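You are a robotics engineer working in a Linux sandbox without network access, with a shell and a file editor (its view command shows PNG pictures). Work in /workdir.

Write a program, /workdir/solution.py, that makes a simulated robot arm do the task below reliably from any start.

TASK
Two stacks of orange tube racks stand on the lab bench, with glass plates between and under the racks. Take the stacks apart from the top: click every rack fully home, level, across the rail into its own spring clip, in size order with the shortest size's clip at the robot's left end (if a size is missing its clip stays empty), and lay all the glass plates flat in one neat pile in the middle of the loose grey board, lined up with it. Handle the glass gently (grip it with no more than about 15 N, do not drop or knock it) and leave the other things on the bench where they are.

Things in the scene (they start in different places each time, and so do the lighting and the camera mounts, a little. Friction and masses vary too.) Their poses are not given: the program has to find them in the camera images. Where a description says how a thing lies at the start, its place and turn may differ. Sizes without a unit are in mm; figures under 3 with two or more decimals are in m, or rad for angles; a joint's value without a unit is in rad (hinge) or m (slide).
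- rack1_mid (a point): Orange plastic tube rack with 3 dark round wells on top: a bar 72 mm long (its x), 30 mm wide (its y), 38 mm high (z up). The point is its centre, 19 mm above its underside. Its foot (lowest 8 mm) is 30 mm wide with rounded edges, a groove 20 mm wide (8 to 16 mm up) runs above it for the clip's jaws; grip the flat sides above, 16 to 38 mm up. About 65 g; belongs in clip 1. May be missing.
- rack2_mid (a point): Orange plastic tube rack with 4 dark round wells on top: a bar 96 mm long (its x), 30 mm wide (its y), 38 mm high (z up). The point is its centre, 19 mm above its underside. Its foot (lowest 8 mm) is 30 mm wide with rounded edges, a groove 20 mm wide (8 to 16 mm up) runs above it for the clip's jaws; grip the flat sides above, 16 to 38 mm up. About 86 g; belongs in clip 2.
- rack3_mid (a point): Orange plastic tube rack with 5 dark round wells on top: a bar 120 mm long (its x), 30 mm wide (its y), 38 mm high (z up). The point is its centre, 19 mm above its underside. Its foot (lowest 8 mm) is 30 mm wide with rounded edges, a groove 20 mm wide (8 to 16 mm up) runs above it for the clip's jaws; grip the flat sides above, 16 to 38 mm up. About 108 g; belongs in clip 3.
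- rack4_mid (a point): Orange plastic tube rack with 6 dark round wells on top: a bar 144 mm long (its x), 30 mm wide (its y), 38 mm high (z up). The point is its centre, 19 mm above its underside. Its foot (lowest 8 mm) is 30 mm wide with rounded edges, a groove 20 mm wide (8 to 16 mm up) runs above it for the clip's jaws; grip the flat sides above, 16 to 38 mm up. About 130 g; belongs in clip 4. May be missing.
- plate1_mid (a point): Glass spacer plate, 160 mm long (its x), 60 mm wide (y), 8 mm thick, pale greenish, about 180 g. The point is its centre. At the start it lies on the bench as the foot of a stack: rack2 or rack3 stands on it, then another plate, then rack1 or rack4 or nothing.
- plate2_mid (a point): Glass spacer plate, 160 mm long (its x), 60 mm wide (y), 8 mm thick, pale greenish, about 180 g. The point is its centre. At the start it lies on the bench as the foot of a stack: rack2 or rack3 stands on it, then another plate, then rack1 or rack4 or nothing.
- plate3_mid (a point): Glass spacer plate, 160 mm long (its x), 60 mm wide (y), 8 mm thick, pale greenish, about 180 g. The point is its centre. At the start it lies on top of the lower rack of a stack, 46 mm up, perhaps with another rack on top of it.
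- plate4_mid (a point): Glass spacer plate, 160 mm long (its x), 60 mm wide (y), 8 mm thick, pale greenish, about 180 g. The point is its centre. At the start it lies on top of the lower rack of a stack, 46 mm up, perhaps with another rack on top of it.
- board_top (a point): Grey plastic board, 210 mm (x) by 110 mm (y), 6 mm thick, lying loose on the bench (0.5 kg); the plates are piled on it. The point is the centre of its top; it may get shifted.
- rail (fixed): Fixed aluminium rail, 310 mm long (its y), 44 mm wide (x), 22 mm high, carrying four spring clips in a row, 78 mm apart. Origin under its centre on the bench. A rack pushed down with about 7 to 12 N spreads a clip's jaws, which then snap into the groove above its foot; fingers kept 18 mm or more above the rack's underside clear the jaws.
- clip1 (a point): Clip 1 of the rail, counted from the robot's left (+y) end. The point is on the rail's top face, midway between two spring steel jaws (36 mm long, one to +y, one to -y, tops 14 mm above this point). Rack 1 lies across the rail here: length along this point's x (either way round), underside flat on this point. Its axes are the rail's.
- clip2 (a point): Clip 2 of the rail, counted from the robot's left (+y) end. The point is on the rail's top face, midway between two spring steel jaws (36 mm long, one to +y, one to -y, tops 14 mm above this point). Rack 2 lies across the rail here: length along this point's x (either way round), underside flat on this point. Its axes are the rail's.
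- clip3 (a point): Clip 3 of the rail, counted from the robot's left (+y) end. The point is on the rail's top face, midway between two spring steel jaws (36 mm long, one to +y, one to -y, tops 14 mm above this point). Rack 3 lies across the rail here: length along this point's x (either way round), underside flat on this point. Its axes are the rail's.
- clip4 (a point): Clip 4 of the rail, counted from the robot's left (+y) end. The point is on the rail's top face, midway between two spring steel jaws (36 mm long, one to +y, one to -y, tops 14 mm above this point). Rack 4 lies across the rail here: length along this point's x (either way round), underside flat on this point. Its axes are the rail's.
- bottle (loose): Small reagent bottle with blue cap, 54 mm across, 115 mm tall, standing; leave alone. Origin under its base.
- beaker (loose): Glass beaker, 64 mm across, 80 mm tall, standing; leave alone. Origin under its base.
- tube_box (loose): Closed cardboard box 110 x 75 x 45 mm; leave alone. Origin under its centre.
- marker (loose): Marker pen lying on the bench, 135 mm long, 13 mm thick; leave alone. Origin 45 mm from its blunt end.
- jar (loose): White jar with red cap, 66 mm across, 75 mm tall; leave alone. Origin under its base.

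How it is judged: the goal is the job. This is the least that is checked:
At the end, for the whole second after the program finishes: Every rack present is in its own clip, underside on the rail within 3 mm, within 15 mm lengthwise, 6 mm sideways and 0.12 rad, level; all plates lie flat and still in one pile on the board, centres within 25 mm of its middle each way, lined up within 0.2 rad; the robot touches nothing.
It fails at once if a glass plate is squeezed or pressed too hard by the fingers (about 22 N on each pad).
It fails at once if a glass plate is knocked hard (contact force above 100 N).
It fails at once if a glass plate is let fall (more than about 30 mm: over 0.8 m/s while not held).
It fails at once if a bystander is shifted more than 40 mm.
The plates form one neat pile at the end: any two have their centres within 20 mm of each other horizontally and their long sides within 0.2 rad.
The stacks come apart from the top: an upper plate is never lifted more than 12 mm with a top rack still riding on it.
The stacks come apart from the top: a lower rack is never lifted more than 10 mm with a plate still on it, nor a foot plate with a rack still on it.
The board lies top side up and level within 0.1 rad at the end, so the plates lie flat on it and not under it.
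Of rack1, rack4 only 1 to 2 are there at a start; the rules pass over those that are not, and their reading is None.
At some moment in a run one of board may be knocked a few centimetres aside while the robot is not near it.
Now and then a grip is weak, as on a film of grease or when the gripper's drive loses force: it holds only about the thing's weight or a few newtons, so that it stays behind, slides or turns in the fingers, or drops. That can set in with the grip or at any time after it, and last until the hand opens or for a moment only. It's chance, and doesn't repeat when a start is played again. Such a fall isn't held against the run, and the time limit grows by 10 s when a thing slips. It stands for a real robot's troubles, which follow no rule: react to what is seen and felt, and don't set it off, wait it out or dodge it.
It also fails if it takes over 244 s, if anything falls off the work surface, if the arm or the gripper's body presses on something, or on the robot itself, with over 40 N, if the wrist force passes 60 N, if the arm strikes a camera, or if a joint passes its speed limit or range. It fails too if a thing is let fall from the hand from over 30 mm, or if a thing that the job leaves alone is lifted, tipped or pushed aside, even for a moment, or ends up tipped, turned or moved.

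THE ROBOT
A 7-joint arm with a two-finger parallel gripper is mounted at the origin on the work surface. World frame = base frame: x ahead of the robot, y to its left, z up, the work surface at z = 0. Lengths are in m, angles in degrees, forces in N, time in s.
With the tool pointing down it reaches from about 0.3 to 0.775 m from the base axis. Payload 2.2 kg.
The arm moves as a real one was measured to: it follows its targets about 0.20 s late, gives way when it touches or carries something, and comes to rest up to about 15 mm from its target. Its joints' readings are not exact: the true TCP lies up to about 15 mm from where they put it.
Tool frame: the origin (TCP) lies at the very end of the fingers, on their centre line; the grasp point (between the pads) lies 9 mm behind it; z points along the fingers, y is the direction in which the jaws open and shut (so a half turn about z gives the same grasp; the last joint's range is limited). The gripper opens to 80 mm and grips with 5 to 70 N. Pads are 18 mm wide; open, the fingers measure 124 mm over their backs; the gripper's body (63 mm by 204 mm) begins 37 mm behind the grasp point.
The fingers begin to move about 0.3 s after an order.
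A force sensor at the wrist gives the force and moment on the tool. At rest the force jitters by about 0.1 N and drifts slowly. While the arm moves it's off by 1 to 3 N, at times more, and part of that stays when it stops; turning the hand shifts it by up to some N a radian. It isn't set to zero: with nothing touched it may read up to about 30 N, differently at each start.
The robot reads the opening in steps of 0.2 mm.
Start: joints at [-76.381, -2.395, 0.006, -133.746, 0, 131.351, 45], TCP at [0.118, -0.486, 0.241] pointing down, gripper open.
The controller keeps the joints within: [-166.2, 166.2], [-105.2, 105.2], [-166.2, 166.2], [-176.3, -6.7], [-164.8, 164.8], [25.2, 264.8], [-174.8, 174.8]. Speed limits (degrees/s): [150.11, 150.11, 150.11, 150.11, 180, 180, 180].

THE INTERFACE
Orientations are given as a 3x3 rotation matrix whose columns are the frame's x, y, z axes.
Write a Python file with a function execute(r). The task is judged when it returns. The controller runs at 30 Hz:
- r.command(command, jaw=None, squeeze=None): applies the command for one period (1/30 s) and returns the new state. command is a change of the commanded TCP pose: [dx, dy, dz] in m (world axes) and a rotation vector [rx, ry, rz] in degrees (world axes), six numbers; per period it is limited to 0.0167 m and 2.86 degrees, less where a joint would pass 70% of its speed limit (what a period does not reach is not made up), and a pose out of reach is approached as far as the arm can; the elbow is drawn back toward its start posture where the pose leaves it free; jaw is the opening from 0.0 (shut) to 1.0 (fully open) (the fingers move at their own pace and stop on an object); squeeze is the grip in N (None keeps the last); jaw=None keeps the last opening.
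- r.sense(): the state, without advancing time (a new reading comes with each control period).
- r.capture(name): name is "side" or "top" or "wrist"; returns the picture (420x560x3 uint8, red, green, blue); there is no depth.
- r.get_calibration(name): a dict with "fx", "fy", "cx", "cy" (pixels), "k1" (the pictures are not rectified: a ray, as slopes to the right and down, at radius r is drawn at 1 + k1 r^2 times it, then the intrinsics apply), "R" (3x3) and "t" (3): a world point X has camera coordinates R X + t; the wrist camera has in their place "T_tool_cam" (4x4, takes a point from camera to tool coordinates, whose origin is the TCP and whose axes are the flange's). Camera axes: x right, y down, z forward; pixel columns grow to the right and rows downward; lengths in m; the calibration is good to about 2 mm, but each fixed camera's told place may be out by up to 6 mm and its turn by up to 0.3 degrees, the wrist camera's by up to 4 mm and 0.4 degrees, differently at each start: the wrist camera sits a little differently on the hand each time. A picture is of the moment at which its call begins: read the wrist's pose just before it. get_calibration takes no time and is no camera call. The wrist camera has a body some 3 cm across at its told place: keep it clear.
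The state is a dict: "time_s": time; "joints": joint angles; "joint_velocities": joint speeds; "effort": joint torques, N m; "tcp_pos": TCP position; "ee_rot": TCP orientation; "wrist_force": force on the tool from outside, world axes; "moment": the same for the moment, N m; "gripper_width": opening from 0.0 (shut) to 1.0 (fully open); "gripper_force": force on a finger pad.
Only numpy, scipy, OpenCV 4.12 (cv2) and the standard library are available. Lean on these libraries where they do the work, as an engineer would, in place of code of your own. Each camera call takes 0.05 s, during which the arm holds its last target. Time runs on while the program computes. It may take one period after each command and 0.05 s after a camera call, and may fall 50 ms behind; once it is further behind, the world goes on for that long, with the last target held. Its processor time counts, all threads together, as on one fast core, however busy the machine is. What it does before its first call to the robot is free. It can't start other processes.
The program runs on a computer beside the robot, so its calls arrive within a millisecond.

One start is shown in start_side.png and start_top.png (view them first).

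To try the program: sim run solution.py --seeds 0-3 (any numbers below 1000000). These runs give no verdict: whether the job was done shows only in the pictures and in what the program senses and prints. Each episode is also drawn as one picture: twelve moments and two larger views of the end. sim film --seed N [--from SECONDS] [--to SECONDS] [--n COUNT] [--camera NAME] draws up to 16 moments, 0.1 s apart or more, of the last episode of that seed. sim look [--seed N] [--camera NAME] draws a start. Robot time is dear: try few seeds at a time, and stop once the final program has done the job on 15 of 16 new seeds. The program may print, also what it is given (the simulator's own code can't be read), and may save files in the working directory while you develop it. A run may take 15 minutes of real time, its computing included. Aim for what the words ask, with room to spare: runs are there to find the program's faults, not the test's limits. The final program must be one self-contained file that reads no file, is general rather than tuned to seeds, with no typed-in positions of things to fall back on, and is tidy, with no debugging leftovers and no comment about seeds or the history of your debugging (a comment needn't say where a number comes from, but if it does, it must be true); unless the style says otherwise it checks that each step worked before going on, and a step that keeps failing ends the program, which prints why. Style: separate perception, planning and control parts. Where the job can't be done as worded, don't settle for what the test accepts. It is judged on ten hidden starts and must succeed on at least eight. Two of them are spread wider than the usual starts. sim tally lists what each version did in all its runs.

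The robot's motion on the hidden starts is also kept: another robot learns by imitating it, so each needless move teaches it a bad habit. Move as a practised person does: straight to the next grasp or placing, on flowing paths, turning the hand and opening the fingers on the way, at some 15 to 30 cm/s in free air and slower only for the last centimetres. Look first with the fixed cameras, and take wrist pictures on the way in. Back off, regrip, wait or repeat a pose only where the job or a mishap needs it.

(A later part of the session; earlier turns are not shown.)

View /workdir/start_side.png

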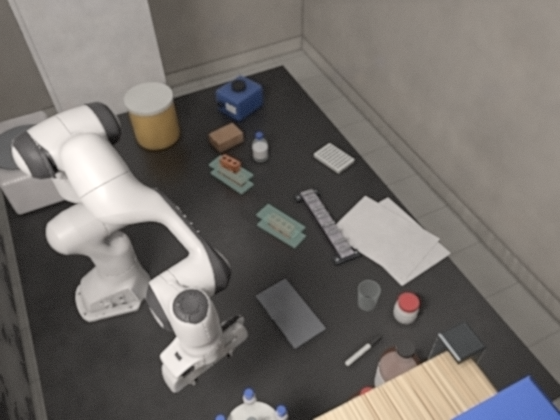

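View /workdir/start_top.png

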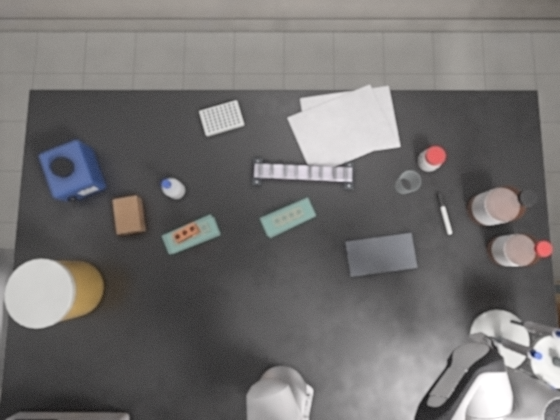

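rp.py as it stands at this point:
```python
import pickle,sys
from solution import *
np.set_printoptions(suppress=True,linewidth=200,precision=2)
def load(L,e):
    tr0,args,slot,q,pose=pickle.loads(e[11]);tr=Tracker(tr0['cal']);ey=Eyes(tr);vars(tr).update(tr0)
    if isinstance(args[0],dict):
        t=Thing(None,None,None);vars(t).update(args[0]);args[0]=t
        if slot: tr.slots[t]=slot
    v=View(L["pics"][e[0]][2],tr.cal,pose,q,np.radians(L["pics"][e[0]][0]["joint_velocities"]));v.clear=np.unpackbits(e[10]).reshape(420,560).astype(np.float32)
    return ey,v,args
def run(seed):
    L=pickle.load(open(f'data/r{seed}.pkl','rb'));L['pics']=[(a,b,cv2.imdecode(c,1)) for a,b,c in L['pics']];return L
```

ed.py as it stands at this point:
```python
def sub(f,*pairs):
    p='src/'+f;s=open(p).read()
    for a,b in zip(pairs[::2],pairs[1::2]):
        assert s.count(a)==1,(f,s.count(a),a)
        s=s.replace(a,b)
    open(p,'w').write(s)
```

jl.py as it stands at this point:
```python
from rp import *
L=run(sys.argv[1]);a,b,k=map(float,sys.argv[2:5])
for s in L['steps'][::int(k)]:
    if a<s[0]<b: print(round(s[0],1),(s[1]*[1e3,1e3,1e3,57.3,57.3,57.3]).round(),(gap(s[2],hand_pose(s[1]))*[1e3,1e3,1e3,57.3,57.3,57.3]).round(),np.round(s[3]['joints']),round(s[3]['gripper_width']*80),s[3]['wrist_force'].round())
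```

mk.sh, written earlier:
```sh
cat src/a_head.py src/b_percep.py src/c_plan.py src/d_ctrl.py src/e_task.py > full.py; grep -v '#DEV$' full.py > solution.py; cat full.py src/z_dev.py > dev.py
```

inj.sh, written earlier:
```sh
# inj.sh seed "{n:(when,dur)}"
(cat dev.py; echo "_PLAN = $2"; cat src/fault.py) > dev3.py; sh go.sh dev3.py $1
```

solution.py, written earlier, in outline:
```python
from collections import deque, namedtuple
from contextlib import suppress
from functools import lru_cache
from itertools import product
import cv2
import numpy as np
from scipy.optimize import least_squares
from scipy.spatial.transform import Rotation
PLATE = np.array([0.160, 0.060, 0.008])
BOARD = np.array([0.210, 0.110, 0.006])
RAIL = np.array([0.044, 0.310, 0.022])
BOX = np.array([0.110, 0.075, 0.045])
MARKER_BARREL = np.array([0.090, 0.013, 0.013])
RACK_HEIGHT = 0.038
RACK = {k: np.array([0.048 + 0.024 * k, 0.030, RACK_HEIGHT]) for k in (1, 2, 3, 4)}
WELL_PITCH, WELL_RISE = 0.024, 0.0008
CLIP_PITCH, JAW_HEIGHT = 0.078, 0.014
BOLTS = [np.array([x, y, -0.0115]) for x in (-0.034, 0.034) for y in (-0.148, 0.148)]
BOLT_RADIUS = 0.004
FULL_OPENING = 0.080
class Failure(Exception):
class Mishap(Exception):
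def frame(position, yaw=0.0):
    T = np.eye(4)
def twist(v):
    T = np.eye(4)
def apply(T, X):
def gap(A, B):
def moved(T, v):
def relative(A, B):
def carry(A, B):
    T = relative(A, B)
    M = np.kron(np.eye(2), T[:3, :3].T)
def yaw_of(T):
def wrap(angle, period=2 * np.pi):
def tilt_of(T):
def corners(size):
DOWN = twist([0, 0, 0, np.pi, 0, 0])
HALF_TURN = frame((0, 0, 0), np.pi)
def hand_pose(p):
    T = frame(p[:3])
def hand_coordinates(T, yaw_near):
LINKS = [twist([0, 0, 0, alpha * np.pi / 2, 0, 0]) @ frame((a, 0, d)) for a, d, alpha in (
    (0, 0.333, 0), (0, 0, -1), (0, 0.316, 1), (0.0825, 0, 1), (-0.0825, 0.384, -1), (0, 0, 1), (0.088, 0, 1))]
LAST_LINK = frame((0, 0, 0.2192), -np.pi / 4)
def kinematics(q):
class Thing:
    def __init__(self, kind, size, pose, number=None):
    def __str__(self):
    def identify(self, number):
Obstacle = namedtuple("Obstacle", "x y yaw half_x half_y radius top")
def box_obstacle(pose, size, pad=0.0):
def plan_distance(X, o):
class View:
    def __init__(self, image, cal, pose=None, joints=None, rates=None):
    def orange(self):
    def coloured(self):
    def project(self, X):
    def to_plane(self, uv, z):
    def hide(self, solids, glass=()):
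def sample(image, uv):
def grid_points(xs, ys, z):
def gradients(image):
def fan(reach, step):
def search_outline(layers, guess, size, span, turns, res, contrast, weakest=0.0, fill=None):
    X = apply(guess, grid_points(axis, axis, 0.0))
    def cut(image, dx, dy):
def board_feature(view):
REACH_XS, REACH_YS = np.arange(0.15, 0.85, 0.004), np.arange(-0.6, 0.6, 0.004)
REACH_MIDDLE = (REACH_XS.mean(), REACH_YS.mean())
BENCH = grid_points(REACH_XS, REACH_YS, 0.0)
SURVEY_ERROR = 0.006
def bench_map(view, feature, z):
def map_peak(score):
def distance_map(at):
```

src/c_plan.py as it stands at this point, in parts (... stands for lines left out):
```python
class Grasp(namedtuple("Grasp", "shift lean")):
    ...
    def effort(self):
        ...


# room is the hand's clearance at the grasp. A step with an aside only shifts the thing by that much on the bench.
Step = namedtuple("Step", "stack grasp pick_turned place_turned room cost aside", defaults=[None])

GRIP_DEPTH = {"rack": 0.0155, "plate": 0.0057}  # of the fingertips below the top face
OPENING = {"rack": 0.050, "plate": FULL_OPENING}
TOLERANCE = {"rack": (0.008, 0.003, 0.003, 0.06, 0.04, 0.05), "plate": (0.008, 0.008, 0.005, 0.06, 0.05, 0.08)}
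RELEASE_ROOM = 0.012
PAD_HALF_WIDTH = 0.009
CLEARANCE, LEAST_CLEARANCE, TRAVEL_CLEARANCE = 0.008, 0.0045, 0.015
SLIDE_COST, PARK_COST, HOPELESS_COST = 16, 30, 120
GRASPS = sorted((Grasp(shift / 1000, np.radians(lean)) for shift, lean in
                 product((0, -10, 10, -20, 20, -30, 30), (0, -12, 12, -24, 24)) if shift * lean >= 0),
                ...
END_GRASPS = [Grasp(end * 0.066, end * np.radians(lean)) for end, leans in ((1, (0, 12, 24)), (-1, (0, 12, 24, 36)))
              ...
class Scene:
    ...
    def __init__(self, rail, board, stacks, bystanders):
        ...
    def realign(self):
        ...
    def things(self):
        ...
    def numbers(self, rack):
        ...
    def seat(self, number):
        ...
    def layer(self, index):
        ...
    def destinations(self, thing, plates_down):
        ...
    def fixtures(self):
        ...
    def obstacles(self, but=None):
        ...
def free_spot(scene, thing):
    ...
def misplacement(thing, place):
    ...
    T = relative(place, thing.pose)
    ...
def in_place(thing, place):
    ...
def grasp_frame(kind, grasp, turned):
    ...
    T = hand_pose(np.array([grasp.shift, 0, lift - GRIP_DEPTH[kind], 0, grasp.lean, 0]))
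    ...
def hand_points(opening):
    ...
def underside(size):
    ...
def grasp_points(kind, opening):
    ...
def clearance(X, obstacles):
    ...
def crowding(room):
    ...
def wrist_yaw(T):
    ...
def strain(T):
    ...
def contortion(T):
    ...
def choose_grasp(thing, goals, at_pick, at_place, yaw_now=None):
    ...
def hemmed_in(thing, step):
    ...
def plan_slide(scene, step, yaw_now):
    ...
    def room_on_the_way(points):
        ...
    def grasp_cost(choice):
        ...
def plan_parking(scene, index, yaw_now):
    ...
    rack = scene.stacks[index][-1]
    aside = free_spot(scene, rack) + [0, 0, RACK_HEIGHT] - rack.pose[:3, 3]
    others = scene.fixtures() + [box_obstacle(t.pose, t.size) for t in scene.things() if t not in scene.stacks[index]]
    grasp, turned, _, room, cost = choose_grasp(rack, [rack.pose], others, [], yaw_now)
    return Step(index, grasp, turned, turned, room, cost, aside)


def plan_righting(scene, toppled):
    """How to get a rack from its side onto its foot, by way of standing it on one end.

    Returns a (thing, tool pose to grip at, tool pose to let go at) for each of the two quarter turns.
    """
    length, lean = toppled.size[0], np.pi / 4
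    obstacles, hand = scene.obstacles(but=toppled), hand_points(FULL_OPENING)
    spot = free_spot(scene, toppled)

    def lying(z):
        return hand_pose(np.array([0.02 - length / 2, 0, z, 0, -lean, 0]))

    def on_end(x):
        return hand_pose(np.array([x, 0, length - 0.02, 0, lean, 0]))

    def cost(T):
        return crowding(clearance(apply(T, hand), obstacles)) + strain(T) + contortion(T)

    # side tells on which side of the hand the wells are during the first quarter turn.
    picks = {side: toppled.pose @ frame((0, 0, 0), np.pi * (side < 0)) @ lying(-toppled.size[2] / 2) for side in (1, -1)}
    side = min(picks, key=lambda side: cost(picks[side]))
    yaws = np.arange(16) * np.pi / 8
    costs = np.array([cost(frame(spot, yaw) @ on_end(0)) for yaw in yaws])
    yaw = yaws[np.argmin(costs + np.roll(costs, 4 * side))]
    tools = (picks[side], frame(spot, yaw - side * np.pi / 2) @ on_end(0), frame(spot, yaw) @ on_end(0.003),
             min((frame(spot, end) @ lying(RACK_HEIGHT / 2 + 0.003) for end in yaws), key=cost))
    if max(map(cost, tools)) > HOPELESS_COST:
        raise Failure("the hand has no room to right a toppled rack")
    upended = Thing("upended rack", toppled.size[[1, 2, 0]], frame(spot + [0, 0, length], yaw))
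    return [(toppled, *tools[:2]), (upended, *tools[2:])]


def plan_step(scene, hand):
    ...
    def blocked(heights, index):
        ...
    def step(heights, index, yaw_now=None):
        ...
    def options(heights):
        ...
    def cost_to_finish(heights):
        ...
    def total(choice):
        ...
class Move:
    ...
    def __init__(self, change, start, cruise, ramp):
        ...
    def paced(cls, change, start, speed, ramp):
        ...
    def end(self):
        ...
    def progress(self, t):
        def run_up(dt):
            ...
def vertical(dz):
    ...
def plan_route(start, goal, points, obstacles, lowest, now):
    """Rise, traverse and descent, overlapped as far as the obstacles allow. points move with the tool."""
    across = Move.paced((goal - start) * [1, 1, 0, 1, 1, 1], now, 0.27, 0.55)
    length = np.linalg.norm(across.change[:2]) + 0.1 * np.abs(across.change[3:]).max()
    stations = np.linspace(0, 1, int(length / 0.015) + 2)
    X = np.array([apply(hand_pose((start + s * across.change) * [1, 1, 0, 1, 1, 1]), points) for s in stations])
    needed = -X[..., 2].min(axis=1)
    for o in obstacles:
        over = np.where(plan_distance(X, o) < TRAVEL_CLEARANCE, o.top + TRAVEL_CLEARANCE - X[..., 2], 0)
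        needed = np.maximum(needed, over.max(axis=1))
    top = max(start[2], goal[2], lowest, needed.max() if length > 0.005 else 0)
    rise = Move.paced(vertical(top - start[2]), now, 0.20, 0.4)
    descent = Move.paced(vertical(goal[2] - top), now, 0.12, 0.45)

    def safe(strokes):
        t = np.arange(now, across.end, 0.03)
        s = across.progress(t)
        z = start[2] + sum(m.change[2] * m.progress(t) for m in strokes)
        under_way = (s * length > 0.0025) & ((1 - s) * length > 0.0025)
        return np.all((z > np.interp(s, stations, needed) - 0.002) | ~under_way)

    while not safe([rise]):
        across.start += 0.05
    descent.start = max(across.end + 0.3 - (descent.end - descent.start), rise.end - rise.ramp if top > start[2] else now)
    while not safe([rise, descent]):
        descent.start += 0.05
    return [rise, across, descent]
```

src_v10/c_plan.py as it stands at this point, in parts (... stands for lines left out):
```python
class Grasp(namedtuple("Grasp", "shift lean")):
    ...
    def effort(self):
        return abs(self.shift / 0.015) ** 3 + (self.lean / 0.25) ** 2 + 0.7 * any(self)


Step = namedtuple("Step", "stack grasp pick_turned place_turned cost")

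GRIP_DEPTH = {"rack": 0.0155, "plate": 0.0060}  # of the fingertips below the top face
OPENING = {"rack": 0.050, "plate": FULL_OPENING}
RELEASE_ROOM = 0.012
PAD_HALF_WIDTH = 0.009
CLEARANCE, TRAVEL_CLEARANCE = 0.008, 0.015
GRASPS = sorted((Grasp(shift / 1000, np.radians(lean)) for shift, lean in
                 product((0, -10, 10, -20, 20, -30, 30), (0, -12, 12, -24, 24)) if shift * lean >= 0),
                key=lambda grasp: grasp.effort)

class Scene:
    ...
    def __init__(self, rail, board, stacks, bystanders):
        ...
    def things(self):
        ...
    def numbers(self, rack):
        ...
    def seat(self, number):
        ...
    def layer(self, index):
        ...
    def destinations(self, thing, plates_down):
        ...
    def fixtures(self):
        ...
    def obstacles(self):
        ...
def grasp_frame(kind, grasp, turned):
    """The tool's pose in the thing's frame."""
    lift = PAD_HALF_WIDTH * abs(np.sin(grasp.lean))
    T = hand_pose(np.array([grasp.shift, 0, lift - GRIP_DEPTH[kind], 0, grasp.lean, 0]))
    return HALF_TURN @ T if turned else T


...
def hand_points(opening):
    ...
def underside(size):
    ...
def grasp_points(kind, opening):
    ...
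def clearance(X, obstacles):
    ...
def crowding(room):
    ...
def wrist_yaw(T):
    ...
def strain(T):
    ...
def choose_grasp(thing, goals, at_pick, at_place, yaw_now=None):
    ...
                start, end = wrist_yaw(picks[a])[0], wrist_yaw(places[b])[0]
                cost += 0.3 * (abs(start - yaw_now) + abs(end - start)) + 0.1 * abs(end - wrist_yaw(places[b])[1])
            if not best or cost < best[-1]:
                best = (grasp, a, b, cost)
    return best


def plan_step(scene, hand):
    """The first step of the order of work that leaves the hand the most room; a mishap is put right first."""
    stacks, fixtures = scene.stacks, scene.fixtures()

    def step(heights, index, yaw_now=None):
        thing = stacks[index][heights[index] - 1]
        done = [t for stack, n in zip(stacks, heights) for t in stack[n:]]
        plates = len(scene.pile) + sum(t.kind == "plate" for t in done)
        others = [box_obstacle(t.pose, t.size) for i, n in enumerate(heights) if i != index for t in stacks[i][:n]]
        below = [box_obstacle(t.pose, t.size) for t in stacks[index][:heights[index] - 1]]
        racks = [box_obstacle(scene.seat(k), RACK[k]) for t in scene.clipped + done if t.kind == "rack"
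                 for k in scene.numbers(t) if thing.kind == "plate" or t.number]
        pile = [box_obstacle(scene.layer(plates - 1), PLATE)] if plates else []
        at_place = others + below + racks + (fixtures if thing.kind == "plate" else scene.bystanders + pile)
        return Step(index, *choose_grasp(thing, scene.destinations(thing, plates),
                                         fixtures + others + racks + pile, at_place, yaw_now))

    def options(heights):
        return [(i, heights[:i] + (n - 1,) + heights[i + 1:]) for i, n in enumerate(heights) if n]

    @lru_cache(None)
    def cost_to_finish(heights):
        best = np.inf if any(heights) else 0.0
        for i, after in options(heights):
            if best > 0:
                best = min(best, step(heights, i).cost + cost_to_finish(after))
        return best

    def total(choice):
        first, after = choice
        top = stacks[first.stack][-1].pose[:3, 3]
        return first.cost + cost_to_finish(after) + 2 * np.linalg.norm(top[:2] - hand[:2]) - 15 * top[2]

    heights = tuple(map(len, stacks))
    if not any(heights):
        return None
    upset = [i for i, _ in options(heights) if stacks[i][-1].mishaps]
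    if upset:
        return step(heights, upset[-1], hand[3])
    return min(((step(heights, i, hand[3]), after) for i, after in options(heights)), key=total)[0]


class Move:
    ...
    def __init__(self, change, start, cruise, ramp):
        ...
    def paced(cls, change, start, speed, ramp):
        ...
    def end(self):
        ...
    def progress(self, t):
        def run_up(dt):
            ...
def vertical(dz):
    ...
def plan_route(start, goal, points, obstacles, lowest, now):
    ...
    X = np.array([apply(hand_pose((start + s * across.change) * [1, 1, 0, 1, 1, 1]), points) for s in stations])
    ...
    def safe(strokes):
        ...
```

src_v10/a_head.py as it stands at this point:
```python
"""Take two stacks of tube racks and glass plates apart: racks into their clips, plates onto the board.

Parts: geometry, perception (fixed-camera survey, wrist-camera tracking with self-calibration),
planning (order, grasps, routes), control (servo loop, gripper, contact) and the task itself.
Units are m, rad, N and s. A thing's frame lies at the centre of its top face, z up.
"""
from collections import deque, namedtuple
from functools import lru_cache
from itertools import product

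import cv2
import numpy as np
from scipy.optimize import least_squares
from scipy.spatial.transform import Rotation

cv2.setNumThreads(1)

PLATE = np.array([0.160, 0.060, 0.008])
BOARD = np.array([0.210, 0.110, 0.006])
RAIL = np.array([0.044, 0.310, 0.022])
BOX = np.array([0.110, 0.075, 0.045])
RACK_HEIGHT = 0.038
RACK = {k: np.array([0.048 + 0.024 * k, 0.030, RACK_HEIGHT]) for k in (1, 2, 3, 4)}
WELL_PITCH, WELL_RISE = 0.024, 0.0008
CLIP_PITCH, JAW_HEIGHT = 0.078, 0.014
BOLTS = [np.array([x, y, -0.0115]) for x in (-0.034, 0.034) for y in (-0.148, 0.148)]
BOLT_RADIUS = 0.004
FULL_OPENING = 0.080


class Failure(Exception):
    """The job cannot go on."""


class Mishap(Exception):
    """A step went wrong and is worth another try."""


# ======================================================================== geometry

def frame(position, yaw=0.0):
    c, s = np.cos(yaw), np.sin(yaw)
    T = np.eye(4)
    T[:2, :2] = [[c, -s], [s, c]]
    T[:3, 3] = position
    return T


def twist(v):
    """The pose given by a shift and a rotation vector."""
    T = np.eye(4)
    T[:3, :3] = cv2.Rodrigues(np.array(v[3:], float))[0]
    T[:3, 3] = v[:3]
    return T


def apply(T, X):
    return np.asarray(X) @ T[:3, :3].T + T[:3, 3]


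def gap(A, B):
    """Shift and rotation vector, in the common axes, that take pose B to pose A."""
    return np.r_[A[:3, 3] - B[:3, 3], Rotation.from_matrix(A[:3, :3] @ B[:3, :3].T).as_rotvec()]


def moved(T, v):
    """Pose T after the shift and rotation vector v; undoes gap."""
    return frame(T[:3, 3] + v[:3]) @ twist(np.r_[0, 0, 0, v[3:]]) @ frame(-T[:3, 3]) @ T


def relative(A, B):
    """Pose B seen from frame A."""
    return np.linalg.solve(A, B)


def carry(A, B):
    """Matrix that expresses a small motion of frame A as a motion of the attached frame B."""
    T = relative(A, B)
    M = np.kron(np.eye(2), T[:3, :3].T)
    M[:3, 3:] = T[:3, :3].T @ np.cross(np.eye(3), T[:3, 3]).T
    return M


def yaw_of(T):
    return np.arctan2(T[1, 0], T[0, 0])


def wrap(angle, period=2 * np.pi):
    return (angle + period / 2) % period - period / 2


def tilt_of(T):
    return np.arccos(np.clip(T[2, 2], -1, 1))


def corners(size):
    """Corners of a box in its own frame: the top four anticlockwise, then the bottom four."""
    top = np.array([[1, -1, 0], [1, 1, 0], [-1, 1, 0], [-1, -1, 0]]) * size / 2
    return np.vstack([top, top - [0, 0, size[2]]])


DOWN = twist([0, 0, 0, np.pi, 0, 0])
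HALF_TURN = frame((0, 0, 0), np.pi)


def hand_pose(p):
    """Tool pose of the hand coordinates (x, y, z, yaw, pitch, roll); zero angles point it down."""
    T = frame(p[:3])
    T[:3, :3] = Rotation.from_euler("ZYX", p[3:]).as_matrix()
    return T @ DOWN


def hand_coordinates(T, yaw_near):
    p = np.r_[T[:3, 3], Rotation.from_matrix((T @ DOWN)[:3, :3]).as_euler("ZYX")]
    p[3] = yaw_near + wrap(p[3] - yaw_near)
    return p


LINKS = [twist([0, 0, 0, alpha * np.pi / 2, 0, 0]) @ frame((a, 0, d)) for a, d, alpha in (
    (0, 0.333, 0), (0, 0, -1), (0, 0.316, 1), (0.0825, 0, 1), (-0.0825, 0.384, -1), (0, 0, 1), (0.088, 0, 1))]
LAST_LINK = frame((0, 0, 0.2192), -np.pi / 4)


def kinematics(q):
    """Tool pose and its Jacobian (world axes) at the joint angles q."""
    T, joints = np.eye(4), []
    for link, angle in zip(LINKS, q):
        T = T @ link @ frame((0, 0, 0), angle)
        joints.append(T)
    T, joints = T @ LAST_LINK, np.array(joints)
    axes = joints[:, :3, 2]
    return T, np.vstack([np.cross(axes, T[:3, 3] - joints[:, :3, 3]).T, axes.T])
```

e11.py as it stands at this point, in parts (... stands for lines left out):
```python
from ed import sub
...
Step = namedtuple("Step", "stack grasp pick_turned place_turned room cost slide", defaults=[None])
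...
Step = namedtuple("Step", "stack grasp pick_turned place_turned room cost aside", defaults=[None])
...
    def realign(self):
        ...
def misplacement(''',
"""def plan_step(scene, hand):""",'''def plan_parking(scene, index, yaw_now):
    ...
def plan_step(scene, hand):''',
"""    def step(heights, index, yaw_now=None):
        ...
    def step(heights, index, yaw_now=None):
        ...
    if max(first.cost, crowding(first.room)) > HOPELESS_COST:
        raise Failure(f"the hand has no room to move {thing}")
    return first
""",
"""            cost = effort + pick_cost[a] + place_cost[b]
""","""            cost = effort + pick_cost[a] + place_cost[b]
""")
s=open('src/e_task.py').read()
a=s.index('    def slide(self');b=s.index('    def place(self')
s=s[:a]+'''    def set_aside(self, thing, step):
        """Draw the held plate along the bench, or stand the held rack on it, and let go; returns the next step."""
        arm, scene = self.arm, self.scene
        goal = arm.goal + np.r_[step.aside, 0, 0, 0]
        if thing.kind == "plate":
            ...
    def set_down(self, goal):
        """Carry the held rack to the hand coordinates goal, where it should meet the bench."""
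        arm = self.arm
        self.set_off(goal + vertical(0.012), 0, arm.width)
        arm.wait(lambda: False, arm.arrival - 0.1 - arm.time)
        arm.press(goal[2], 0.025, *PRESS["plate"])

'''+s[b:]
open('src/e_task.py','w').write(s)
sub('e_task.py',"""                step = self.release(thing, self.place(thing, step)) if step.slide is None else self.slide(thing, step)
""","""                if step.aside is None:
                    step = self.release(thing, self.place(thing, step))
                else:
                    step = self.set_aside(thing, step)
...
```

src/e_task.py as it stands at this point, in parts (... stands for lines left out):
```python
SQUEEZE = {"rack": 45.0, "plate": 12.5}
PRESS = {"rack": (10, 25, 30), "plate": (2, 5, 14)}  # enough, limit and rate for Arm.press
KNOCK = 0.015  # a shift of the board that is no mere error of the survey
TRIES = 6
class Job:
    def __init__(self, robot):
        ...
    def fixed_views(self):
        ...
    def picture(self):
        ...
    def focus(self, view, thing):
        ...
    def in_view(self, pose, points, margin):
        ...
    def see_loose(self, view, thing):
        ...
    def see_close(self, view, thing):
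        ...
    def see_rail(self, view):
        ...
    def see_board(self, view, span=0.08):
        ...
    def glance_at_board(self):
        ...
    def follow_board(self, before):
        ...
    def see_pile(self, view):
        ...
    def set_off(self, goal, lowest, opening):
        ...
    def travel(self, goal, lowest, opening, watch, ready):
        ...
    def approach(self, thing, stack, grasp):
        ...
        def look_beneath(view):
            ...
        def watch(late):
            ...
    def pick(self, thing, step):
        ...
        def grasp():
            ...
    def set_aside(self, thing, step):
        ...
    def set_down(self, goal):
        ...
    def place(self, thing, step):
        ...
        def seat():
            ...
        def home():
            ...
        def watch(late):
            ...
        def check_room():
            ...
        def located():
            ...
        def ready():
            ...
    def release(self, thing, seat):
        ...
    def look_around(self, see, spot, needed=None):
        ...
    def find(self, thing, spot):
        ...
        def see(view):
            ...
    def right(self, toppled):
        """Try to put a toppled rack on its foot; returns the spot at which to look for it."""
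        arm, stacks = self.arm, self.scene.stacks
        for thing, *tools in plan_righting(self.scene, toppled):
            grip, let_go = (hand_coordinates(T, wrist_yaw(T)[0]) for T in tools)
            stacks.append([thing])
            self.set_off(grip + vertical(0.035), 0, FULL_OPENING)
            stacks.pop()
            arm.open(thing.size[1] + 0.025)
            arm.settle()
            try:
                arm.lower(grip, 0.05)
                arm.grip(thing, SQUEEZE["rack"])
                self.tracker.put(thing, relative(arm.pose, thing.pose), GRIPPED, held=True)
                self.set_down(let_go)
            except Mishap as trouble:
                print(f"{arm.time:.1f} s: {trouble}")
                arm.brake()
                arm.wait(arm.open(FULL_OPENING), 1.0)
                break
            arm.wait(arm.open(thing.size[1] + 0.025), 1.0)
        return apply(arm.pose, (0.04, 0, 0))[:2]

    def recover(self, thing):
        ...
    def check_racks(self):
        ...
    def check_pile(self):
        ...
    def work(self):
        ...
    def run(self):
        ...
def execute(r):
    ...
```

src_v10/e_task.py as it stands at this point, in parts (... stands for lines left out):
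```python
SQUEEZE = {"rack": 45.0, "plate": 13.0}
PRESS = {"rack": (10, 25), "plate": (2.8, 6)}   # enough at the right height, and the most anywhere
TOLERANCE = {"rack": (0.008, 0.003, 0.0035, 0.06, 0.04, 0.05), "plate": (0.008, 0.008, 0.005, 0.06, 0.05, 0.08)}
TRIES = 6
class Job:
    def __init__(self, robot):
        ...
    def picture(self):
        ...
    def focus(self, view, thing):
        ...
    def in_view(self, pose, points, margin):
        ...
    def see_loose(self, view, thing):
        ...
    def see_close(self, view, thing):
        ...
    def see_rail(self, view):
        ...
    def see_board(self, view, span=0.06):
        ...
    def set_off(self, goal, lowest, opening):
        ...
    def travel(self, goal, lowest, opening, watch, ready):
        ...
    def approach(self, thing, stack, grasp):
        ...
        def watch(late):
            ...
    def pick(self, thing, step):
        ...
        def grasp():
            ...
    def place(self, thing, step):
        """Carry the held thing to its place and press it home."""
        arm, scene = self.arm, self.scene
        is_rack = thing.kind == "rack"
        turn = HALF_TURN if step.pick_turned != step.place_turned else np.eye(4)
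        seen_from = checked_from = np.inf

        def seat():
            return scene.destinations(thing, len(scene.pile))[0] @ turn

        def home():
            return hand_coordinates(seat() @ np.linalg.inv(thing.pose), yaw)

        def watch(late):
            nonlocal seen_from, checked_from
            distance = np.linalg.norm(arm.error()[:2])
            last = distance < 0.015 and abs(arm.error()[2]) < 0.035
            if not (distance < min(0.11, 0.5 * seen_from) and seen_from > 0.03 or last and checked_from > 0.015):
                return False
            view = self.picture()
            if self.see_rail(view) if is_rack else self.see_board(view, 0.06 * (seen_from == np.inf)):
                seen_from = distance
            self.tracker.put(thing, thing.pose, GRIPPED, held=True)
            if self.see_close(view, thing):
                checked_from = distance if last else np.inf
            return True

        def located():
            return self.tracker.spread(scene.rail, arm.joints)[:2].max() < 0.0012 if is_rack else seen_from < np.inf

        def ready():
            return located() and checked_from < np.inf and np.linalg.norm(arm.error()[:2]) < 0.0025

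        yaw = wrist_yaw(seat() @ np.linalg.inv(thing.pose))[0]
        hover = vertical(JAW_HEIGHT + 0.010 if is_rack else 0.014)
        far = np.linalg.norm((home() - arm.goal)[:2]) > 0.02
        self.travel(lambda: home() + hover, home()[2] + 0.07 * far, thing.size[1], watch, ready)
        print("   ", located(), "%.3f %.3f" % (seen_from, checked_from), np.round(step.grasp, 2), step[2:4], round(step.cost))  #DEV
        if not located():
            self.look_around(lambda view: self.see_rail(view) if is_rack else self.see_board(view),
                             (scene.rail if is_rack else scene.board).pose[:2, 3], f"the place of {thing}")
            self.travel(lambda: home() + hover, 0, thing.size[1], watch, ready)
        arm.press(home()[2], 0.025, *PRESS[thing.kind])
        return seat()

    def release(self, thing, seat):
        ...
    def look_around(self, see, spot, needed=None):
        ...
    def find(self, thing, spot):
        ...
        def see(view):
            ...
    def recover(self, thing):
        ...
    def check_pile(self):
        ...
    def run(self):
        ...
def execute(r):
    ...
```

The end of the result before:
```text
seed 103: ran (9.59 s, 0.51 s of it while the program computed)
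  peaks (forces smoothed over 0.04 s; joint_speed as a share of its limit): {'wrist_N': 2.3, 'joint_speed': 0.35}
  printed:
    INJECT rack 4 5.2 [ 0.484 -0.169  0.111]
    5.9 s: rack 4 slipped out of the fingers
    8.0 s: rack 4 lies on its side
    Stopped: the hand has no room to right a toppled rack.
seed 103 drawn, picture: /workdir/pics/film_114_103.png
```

```bash
cd /workdir && cat > t24.py <<'E'
from rp import *
import solution
r,b,st,by=pickle.load(open('data/scenes.pkl','rb'))[103]
st=[k[:3] if k[-1].number==4 else k for k in st];S=Scene(r,b,st,by)
t=Thing('t',RACK[4][[0,2,1]],frame((.593,-.089,.029),np.arctan2(-.62,.78)))
hand=hand_points(.08);obs=S.obstacles()
for side in (1,-1):
    T=t.pose@frame((0,0,0),np.pi*(side<0))@hand_pose(np.array([.02-.072,0,-.015,0,-np.pi/4,0]))
    print(side,[float(clearance(apply(T,hand),[o])*1e3//1) for o in obs],strain(T),contortion(T),float(clearance(apply(T,hand_points(.063)),obs)))
sp=free_spot(S,t);print(sp)
for yaw in np.arange(16)*np.pi/8:
    print(round(yaw,1),[(round(float(crowding(clearance(apply(T,hand),obs)))),round(strain(T)),round(contortion(T),1)) for T in (frame(sp,yaw)@hand_pose(np.array([0,0,.124,0,np.pi/4,0])),frame(sp,yaw)@hand_pose(np.array([-.05,0,.022,0,-np.pi/4,0])))])
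E
python3 t24.py
```

```text
1 [8.0, 8.0, 8.0, 8.0, 8.0, 8.0, 8.0, 8.0, 8.0, 8.0, 8.0, 8.0, -2.0, -18.0, 8.0] 0.0 7.495658457743528 -0.017103508644920263
-1 [8.0, 8.0, 8.0, 8.0, 8.0, 8.0, -18.0, 8.0, 8.0, 8.0, 8.0, 8.0, 8.0, 8.0, 8.0] 85.9417093483018 14.078602355704547 -0.016812933433908328
[ 0.29 -0.26  0.  ]
0.0 [(0, 0, np.float64(0.3)), (0, 28, np.float64(38.8))]
0.4 [(0, 0, np.float64(0.5)), (0, 0, np.float64(4.4))]
0.8 [(0, 0, np.float64(0.9)), (0, 0, np.float64(2.3))]
1.2 [(0, 0, np.float64(1.9)), (0, 0, np.float64(1.5))]
1.6 [(0, 0, np.float64(4.0)), (0, 0, np.float64(1.3))]
2.0 [(0, 70, np.float64(407.1)), (0, 0, np.float64(1.3))]
2.4 [(0, 173, np.float64(5.8)), (0, 0, np.float64(1.4))]
2.7 [(0, 107, np.float64(328.6)), (18, 0, np.float64(1.6))]
3.1 [(0, 136, np.float64(253.9)), (18, 80, np.float64(15.3))]
3.5 [(0, 4, np.float64(2.8)), (0, 33, np.float64(109.0))]
3.9 [(0, 0, np.float64(1.5)), (18, 0, np.float64(106.9))]
4.3 [(0, 0, np.float64(0.9)), (18, 0, np.float64(115.9))]
4.7 [(0, 0, np.float64(0.6)), (0, 1, np.float64(174.2))]
5.1 [(0, 0, np.float64(0.4)), (0, 239, np.float64(7.7))]
5.5 [(0, 0, np.float64(0.3)), (0, 533, np.float64(6.5))]
5.9 [(0, 0, np.float64(0.3)), (0, 345, np.float64(6.2))]
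```

```bash
cd /workdir && cat > e15.py <<'E'
s=open('src/c_plan.py').read()
a=s.index('def plan_righting');b=s.index('def plan_step')
s=s[:a]+'''def plan_righting(scene, rack):
    """How to get a rack from its side onto its foot: two quarter turns, by way of standing it on one end.

    Returns a (thing, tool pose to grip at, tool pose to let go at) for each move.
    """
    length, width, height = rack.size
    obstacles, hand = scene.obstacles(), hand_points(width + RIGHTING_ROOM)
    spot, yaws = free_spot(scene, rack), np.arange(16) * np.pi / 8

    def tool(x, z, lean):
        return hand_pose(np.array([x, 0, z, 0, lean * np.pi / 4, 0]))

    def cost(T):
        return crowding(clearance(apply(T, hand), obstacles)) + strain(T) + contortion(T)

    def side_grip(side, pose):
        """side tells on which side of the hand the wells are."""
        return pose @ frame((0, 0, 0), np.pi * (side < 0)) @ tool(0.02 - length / 2, -height / 2, -1)

    moves = []
    side = min((1, -1), key=lambda side: cost(side_grip(side, rack.pose)))
    if cost(side_grip(side, rack.pose)) > SLIDE_COST:  # first carry it into the open
        grips = [turn @ tool(x * length, -height / 2, 0) for x in (0, -0.15, 0.15, -0.3, 0.3) for turn in TURNS]
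        grip = min(grips, key=lambda T: cost(rack.pose @ T) + 50 * abs(T[0, 3]))
        side = 1 if grip[0, 0] > 0 else -1
        there = min((frame(spot + [0, 0, height], yaw) for yaw in yaws),
                    key=lambda pose: cost(pose @ grip) + cost(side_grip(side, pose)))
        moves.append((rack, rack.pose @ grip, there @ grip))
        rack = Thing(rack.kind, rack.size, there)
    on_end = tool(0, length - 0.02, 1)
    costs = np.array([cost(frame(spot, yaw) @ on_end) for yaw in yaws])
    upended = frame(spot, yaws[np.argmin(costs + np.roll(costs, 4 * side))])
    moves.append((rack, side_grip(side, rack.pose), upended @ frame((0, 0, 0), -side * np.pi / 2) @ on_end))
    moves.append((Thing("upended rack", np.array([width, height, length]), upended @ frame((0, 0, length))),
                  upended @ frame((0.003, 0, 0)) @ on_end,
                  min((frame(spot, yaw) @ tool(0.02 - length / 2, width / 2 + 0.003, -1) for yaw in yaws), key=cost)))
    if max(cost(T) for _, *tools in moves for T in tools) > HOPELESS_COST:
        raise Failure("the hand has no room to right a toppled rack")
    return moves


'''+s[b:]
open('src/c_plan.py','w').write(s)
from ed import sub
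sub('c_plan.py',"RELEASE_ROOM = 0.012","RELEASE_ROOM, RIGHTING_ROOM = 0.012, 0.020")
sub('a_head.py',"HALF_TURN = frame((0, 0, 0), np.pi)\n","HALF_TURN = frame((0, 0, 0), np.pi)\nTURNS = (np.eye(4), HALF_TURN)\n")
sub('c_plan.py',"    return HALF_TURN @ T if turned else T","    return TURNS[turned] @ T")
s=open('src/e_task.py').read().replace("thing.size[1] + 0.025","thing.size[1] + RIGHTING_ROOM").replace("turn = HALF_TURN if step.pick_turned != step.place_turned else np.eye(4)","turn = TURNS[step.pick_turned != step.place_turned]");open('src/e_task.py','w').write(s)
E
python3 e15.py; sh mk.sh; sh inj.sh 103 "{1:(0.7,0.25),4:(0.9,0.25),6:(-.035,.3)}"; python3 jl.py 103 8 40 14
```

```text
seed 103: ran (104.1 s, 1.48 s of it while the program computed)
  peaks (forces smoothed over 0.04 s; joint_speed as a share of its limit): {'wrist_N': 18.14, 'joint_speed': 0.54}
  printed:
    INJECT rack 4 5.2 [ 0.484 -0.169  0.111]
    5.9 s: rack 4 slipped out of the fingers
    8.1 s: rack 4 lies on its side
    found rack 4 [ 0.29 -0.26  0.04] 0.01
        True 0.012 [0. 0.] (0, 0) 8 0
    46.1 s: the board has been knocked 67 mm aside
    rack 4 46.4 True [-0.3 -0.2 -0.2 -0.6  1.4 -0.3] [-0.1 -0.3  0.2 -0.6  2.7 -0.2]
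        True 0.006 [0. 0.] (0, 0) 8 0
    rack 1 54.2 True [-0.9 -0.5 -1.2 -1.9  3.4  1.2] [-1.  -0.6 -1.  -1.9  2.5  3.2]
    INJECT plate 58.2 [0.55  0.301 0.079]
    58.9 s: plate slipped out of the fingers
    found plate [0.537 0.201 0.013] 0.01
        True 0.001 [0. 0.] (0, 0) 8 0
    plate 66.6 True [ 0.2 -0.6 -0.1 -0.3 -0.2  0.1] [ 0.3 -0.6 -0.2 -0.3 -1.5 -0. ]
        True 0.007 [0. 0.] (0, 0) 8 0
    INJECT plate 72.2 [0.534 0.161 0.034]
    plate 73.3 True [0.2 0.8 5.8 2.2 1.3 0.1] [ 0.7  1.6  2.6  2.2  0.5 -0.6]
        True 0.009 [0. 0.] (0, 0) 8 1
    rack 2 79.9 True [ 0.1 -1.1  1.3 -0.3  0.2  0.5] [ -0.1  -1.3   1.4  -0.3 -22.8  -4.3]
        True 0.002 [0. 0.] (0, 0) 8 1
    rack 3 87.4 True [-1.5 -0.3 -2.8  0.8  6.8  1.1] [-2.2 -0.4  0.5  0.8 -3.8  2.5]
        True 0.001 [0. 0.] (1, 1) 8 1
    plate 94.7 True [0.2 0.1 0.4 0.9 0.4 0.5] [-0.4  0.7  1.5  0.9  4.2 -0.7]
        True 0.001 [0. 0.] (1, 1) 8 1
    plate 100.8 True [-0.4 -0.9 -0.4 -0.7  1.6  0.5] [-0.8 -0.8 -0.3 -0.9  9.4  0.7]
    pile [-0.8 -0.6 32.2 -1.2  8.7  4.4]
    Done after 102 s.
seed 103 drawn, picture: /workdir/pics/film_115_103.png
8.5 [ 621. -122.  171.    1.   -0.    0.] [-0. -1. -0. -0.  0.  0.] [ -18.   25.    7. -107.   -5.  133.   35.] 50 [ 4.  0. 19.]
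9.0 [ 606. -105.  128.  -19.   -1.   -1.] [-1.  0.  1. -0. -0.  0.] [ -12.   26.    2. -113.   -5.  140.   58.] 58 [ 3.  2. 20.]
9.4 [590. -84.  72. -41.  -1.  -2.] [ 1. -0.  1.  0. -0.  0.] [  -5.   30.   -2. -116.   -4.  147.   81.] 58 [ 4.  0. 18.]
9.9 [590. -84.  46. -41.  -1.  -2.] [-1. -0.  0.  0.  0.  0.] [  -5.   33.   -3. -116.   -4.  150.   82.] 58 [ 3. -0. 19.]
10.4 [590. -84.  37. -41.  -1.  -2.] [-0. -0.  1. -0. -0. -0.] [  -5.   34.   -3. -115.   -4.  151.   82.] 58 [ 4.  1. 18.]
10.8 [590. -84.  14. -41.  -1.  -2.] [ 0. -0.  0. -0. -0.  0.] [  -5.   37.   -3. -114.   -4.  153.   82.] 58 [ 3. -0. 18.]
11.3 [590. -84.  11. -41.  -1.  -2.] [-0. -0.  0. -0.  0.  0.] [  -5.   38.   -3. -114.   -4.  153.   82.] 46 [ 3.  1. 18.]
11.8 [590. -84.  18. -41.  -1.  -2.] [ 1. -0. -2. -0. -0.  0.] [  -5.   37.   -3. -114.   -4.  153.   82.] 38 [ 3. -0. 16.]
12.2 [577. -92.  84. -37.  -1.  -2.] [-1.  2.  0.  0.  0.  0.] [  -6.   27.   -2. -119.   -4.  147.   76.] 38 [ 4.  0. 19.]
12.7 [ 498. -138.   86.   -8.   -1.   -2.] [ 1.  0.  0.  0. -0. -0.] [ -17.   18.    1. -134.   -5.  155.   42.] 38 [ 4.  2. 17.]
13.2 [ 414. -187.   86.   23.   -1.   -1.] [-0.  0.  0.  0. -0.  0.] [ -29.   11.    4. -146.   -4.  160.    0.] 38 [ 3.  1. 17.]
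13.7 [ 329. -237.   84.   53.   -0.   -0.] [-0.  1.  1. -0.  0. -0.] [ -39.    6.    3. -155.   -2.  162.  -43.] 38 [ 3. -1. 18.]
14.1 [ 290. -260.   40.   68.   -0.   -0.] [ 1.  2.  1. -0.  0. -0.] [ -43.   13.    1. -156.   -3.  170.  -62.] 38 [ 2.  0. 16.]
14.6 [ 290. -260.   27.   68.    0.   -0.] [ 0.  2. -1.  0.  0.  0.] [ -43.   16.    1. -156.   -3.  173.  -63.] 38 [ 3.  0. 17.]
15.1 [ 290. -260.   19.   68.    0.   -0.] [-1.  0.  0.  0. -0. -0.] [ -43.   18.    1. -155.   -3.  174.  -63.] 38 [ 3.  0. 16.]
15.5 [ 290. -260.   14.   68.    0.   -0.] [-1.  0. -1.  0.  0.  0.] [ -43.   19.    0. -155.   -3.  175.  -63.] 38 [ 3.  0. 17.]
16.0 [ 290. -260.   14.   68.    0.   -0.] [-2.  1. -3.  0.  0.  0.] [ -43.   19.    0. -155.   -3.  175.  -63.] 38 [ 3. -0. 17.]
16.4 [ 289. -259.   12.   68.    0.   -0.] [ 3. -3.  1. -1. -1.  0.] [ -43.   19.    0. -155.   -3.  176.  -63.] 38 [ 3. -0. 17.]
16.9 [ 288. -260.   16.   68.   -1.   -0.] [ 1. -1. -1. -0. -0.  0.] [ -44.   19.    1. -155.   -2.  175.  -64.] 58 [ 3.  1. 17.]
17.4 [ 285. -270.   49.   68.  -10.   -0.] [-1. -2.  1.  0.  0. -0.] [ -60.   13.   15. -152.   17.  161.  -85.] 58 [ 3.  1. 18.]
17.9 [ 280. -283.   50.   68.  -22.   -0.] [ 0. -0.  0.  0.  0.  0.] [ -68.   15.   17. -146.   27.  148.  -99.] 58 [ 2.  1. 18.]
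18.3 [ 275. -296.   50.   68.  -34.   -0.] [ 1.  0.  0. -0. -0.  0.] [ -74.   20.   17. -139.   30.  135. -106.] 58 [ 3. -0. 18.]
18.8 [ 270. -307.   50.   68.  -44.   -0.] [-1. -0. -1. -0.  0.  0.] [ -78.   26.   15. -132.   30.  124. -110.] 58 [ 3.  0. 18.]
19.2 [ 270. -308.   50.   68.  -45.   -0.] [-0.  0. -1. -0.  0.  0.] [ -78.   26.   15. -132.   30.  123. -110.] 58 [ 3.  1. 19.]
19.7 [ 270. -308.   45.   68.  -45.   -0.] [-0.  1.  2.  0. -0.  0.] [ -78.   27.   15. -132.   30.  123. -110.] 58 [ 3.  1. 19.]
20.2 [ 270. -308.   22.   68.  -45.   -0.] [ 0.  0.  1.  0. -0. -0.] [ -78.   30.   15. -130.   30.  125. -111.] 58 [ 3.  0. 18.]
20.6 [ 270. -308.   15.   68.  -45.   -0.] [ 0.  1.  1.  0. -0. -0.] [ -78.   32.   15. -130.   30.  126. -111.] 55 [ 3.  0. 18.]
21.1 [ 270. -308.   16.   67.  -45.   -0.] [ 0.  0.  0.  0. -0. -0.] [ -78.   32.   15. -130.   30.  126. -111.] 38 [ 3.  0. 17.]
21.6 [ 272. -304.   87.   56.  -38.   -0.] [ 1. -2.  1. -0.  0.  0.] [ -77.   14.   16. -140.   37.  130. -103.] 38 [ 4.  0. 18.]
22.1 [ 274. -298.  136.   38.  -26.   -0.] [-1.  1. -1. -0.  0. -0.] [ -71.   -1.   17. -152.   43.  141.  -84.] 38 [ 3.  2. 16.]
22.5 [ 277. -291.  136.   20.  -14.   -0.] [-0.  1. -1.  0.  0.  0.] [ -67.   -5.   20. -157.   33.  155.  -52.] 38 [ 4.  1. 18.]
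23.0 [ 280. -285.  136.    2.   -2.   -0.] [ 0.  1.  1.  0. -0.  0.] [ -68.   -5.   24. -157.    7.  154.   -9.] 38 [ 3.  1. 17.]
23.4 [ 282. -278.  136.  -16.   11.   -0.] [ 2.  0.  1.  0. -0. -0.] [ -67.   -1.   24. -149.   -7.  140.   23.] 38 [ 3. -0. 17.]
23.9 [ 285. -272.  136.  -34.   23.   -0.] [ 0. -2.  0. -0.  0. -0.] [ -63.    6.   21. -140.   -7.  124.   41.] 38 [ 3.  0. 17.]
24.4 [ 288. -266.  136.  -52.   35.   -0.] [ 0. -1. -1. -0.  0. -0.] [ -61.   13.   16. -131.   -0.  110.   53.] 38 [ 4.  0. 17.]
24.9 [ 290. -260.  136.  -67.   44.   -0.] [-1. -1. -2. -0.  0.  0.] [ -61.   18.   12. -125.    8.  101.   59.] 38 [ 3.  0. 17.]
25.3 [ 290. -260.  136.  -68.   45.   -0.] [-0.  1. -2. -0.  0.  0.] [ -60.   18.   11. -125.    9.  101.   59.] 38 [ 4.  0. 17.]
25.8 [ 290. -260.  132.  -68.   45.   -0.] [-0.  0.  2. -0.  0. -0.] [ -59.   18.   10. -125.   10.  101.   59.] 38 [ 3.  0. 17.]
26.2 [ 290. -260.  128.  -68.   45.   -0.] [ 0. -1.  0. -0.  0. -0.] [ -58.   19.   10. -125.   10.  102.   59.] 38 [ 3.  0. 19.]
26.7 [ 290. -260.  134.  -65.   45.   -0.] [ 2.  0.  1.  0. -1. -0.] [ -57.   18.    9. -125.    9.  100.   57.] 55 [ 3.  1. 18.]
27.2 [ 291. -259.  159.  -38.   45.   -0.] [ 2.  2. -1. -0.  0.  0.] [ -50.   17.   10. -122.   -5.   95.   46.] 50 [ 4.  0. 18.]
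27.6 [ 292. -259.  159.   -7.   45.   -0.] [-0.  1.  0. -0. -0. -0.] [ -44.   14.   12. -127.  -21.   98.   31.] 50 [ 3.  1. 17.]
28.1 [ 293. -259.  159.   20.   45.   -0.] [-1.  1.  1. -0. -0. -0.] [ -39.    8.   12. -135.  -35.  107.   20.] 50 [ 4.  0. 18.]
28.6 [ 293. -259.  159.   23.   45.   -0.] [-1. -0.  1.  0. -0. -0.] [ -37.    8.   10. -136.  -36.  108.   19.] 50 [ 3.  0. 18.]
29.1 [ 293. -259.  154.   23.   45.   -0.] [ 0. -0.  1.  0. -0.  0.] [ -34.    8.    8. -136.  -36.  109.   19.] 50 [ 3.  0. 18.]
29.5 [ 293. -259.  131.   23.   45.   -0.] [-0. -0. -0.  0.  0.  0.] [ -32.   12.    5. -136.  -37.  111.   21.] 50 [ 3.  0. 19.]
30.0 [ 293. -259.  124.   23.   45.   -0.] [-1. -0.  0. -0.  0.  0.] [ -30.   12.    3. -136.  -37.  112.   21.] 47 [ 3.  0. 18.]
30.4 [ 293. -259.  124.   23.   45.   -0.] [ 0. -1.  0. -0.  0.  0.] [ -29.   12.    2. -136.  -37.  113.   21.] 29 [ 3.  1. 19.]
30.9 [ 293. -263.  126.   28.   38.   -0.] [ 1.  1. -2.  0. -0. -0.] [ -29.    8.   -1. -142.  -38.  122.   15.] 29 [ 4. -0. 16.]
31.4 [ 292. -270.  126.   37.   26.   -0.] [-0. -1. -0. -0.  0.  0.] [ -32.    2.   -4. -149.  -38.  137.    3.] 29 [ 3.  1. 16.]
31.9 [ 292. -277.  126.   46.   14.   -0.] [-0.  1. -0.  0.  0. -0.] [ -35.   -1.   -6. -153.  -28.  150.  -18.] 29 [ 3.  0. 16.]
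32.3 [ 291. -285.  126.   55.    2.   -0.] [-0.  1.  0.  0. -0.  0.] [ -35.   -2.   -9. -155.   -5.  154.  -51.] 29 [ 3.  1. 17.]
32.8 [ 291. -292.  126.   64.  -11.   -0.] [-0. -1.  0. -0.  0.  0.] [ -38.    1.  -10. -150.   16.  147.  -81.] 29 [ 4.  1. 17.]
33.2 [ 291. -299.  126.   73.  -23.   -0.] [-1. -1.  0. -0.  0.  0.] [ -43.    6.   -9. -142.   25.  132. -100.] 29 [ 2.  1. 16.]
33.7 [ 290. -306.  120.   82.  -35.   -0.] [ 0. -1.  0. -0. -0.  0.] [ -49.   14.   -7. -132.   26.  117. -111.] 29 [ 2. -0. 18.]
34.2 [ 290. -312.   68.   90.  -44.   -0.] [ 1.  0. -2.  0. -0. -0.] [ -53.   28.   -4. -122.   25.  109. -119.] 29 [ 2.  0. 16.]
34.6 [ 290. -312.   34.   90.  -45.   -0.] [ 1.  0.  6.  0. -0.  0.] [ -56.   32.   -1. -120.   24.  111. -120.] 29 [ 3. -1. 23.]
35.1 [ 290. -312.   34.   90.  -45.   -0.] [ 1. -1.  3. -0. -0.  0.] [ -57.   32.    1. -120.   23.  112. -119.] 29 [ 4. -2. 23.]
35.6 [ 290. -312.   34.   90.  -45.   -0.] [ 0. -1.  1.  0. -0.  0.] [ -59.   33.    2. -120.   22.  112. -118.] 29 [ 3. -1. 23.]
36.0 [ 290. -312.   24.   90.  -45.   -0.] [-1.  1. -1. -0. -0.  0.] [ -61.   34.    4. -120.   22.  114. -118.] 29 [ 4. -1. 23.]
36.5 [ 290. -312.   22.   90.  -45.   -0.] [-1.  1. -2.  0.  0. -0.] [ -62.   35.    5. -120.   21.  114. -118.] 29 [ 3. -2. 22.]
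37.0 [ 288. -310.   18.   90.  -45.   -0.] [ 1. -0. -1. -0. -0.  0.] [ -63.   35.    6. -120.   20.  115. -118.] 29 [ 3. -0. 22.]
37.5 [ 288. -310.   29.   90.  -44.   -0.] [-0.  0. -5. -0.  0. -0.] [ -63.   34.    7. -121.   20.  116. -117.] 50 [ 3.  1. 16.]
37.9 [ 288. -303.  117.   90.  -34.   -0.] [ 0.  0.  1. -0.  0.  0.] [ -62.   15.    8. -131.   18.  117. -112.] 50 [ 3.  1. 20.]
38.4 [ 289. -296.  170.   90.  -22.   -0.] [-1.  1. -1. -0.  0. -0.] [ -59.    1.    8. -140.   15.  123. -107.] 50 [ 2.  1. 18.]
38.9 [ 289. -289.  170.   90.  -10.   -0.] [-0. -0. -1. -0.  0. -0.] [ -56.   -5.    9. -148.   10.  136. -100.] 50 [ 3. -0. 19.]
39.3 [ 289. -283.  170.   90.   -1.   -0.] [-0.  0. -0.  0. -0.  0.] [ -55.   -9.   11. -154.    3.  146.  -92.] 50 [ 3.  1. 18.]
39.8 [ 289. -283.  170.   90.    0.    0.] [-0.  0. -0.  0. -0. -0.] [ -54.   -9.   10. -154.    2.  146.  -91.] 50 [ 3.  0. 18.]
```

```bash
cd /workdir && python3 - <<'E'
from ed import sub
sub('c_plan.py',"needed = -X[..., 2].min(axis=1)","needed = CLEARANCE - X[..., 2].min(axis=1)","(0.008, 0.003, 0.003, 0.06, 0.04, 0.05)","(0.008, 0.003, 0.003, 0.06, 0.055, 0.05)")
E
sh mk.sh; sh inj.sh 100 "{1:(-.09,.3),3:(0.9,.25),6:(1.1,.25)}"; sh inj.sh 101 "{2:(1.3,.25),5:(0.7,.25)}"
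```

```text
seed 100: ran (100.56 s, 1.23 s of it while the program computed)
  peaks (forces smoothed over 0.04 s; joint_speed as a share of its limit): {'wrist_N': 29.32, 'joint_speed': 0.63}
  printed:
    INJECT rack 4 6.3 [ 0.565 -0.093  0.089]
        True 0.003 [0. 0.] (0, 0) 8 0
    rack 4 8.1 True [ 1.6  0.4 11.7 -2.1 -3.9 -0.9] [ 1.4  0.5  1.7 -2.1  5.3  0.5]
        True 0.010 [0. 0.] (0, 0) 8 1
    rack 1 15.8 True [ 0.   0.8 -0.3 -0.6  0.9 -3.1] [ 0.9  1.2  0.5 -0.6  6.7  3. ]
    19.6 s: the board has been knocked 36 mm aside
    19.6 s: the knocked board calls for another grasp
        True 0.007 [0. 0.] (1, 0) 8 0
    plate 23.9 True [ 0.1 -0.   0.3  1.2 -0.  -0.5] [-0.1 -0.   0.3  1.2 -2.1 -1.3]
        True 0.002 [0. 0.] (1, 0) 8 0
    plate 30.9 True [-0.3 -0.4 -0.1 -0.4  1.3  0.1] [-1.  -0.5 -0.4 -0.5  0.9 -0.4]
    INJECT rack 3 35.4 [0.492 0.209 0.114]
    36.1 s: rack 3 slipped out of the fingers
    38.3 s: rack 3 lies on its side
    found rack 3 [ 0.31  -0.219  0.038] 0.0
        True 0.012 [0. 0.] (1, 1) 8 1
    rack 3 74.8 True [ 0.2  0.6 -0.1  0.7  1.8 -0. ] [0.5 0.7 0.4 0.7 3.5 2.9]
        True 0.001 [ 0.   -0.21] (1, 0) 8 2
    plate 81.6 True [-0.1 -0.4  0.2  0.4 -0.5  2.4] [ 0.3 -0.3 -0.   0.6  4.9  4.1]
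        True 0.011 [0. 0.] (1, 1) 8 1
    rack 2 88.7 True [ 0.3 -0.7  0.3  0.6  0.5  1. ] [ 0.3 -0.7  0.7  0.6  7.6  0.9]
        True 0.001 [0.02 0.21] (1, 1) 8 6
    plate 97.3 True [ 0.5  0.2  0.6 -0.4 -3.  -3.6] [-0.2  0.3  0.1 -0.1  3.3  6.1]
    pile [-0.7  0.8 32.   0.4 -0.9  6.4]
    Done after 98 s.
seed 100 drawn, picture: /workdir/pics/film_116_100.png
seed 101: ran (41.72 s, 1.27 s of it while the program computed)
  peaks (forces smoothed over 0.04 s; joint_speed as a share of its limit): {'wrist_N': 22.37, 'joint_speed': 0.63}
  printed:
        True 0.003 [0. 0.] (0, 0) 8 1
    rack 4 8.2 True [-0.4  0.2 -0.7  0.5  1.5 -0.6] [-0.2  0.1  0.   0.5  1.2  1.9]
    INJECT plate 13.2 [ 0.513 -0.16   0.078]
    13.8 s: plate slipped out of the fingers
    found plate [ 0.444 -0.057  0.008] 0.27
    18.3 s: the hand met something on its way down
    20.5 s: the hand met something on its way down
        True 0.002 [0.03 0.42] (1, 1) 3 29
    plate 27.2 True [-0.1  0.1  0.4  3.6 -1.1 -4.1] [ 0.8 -0.1  0.7  2.3 -0.4  0.7]
    30.6 s: plate is not where it was expected
    found plate [ 0.479 -0.013  0.008] 0.12
    33.9 s: the hand met something on its way down
    35.4 s: the hand met something on its way down
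    36.9 s: the hand met something on its way down
    38.4 s: the hand met something on its way down
    39.9 s: the hand met something on its way down
    Stopped: plate failed 6 times; last, the hand met something on its way down.
seed 101 drawn, picture: /workdir/pics/film_117_101.png
```

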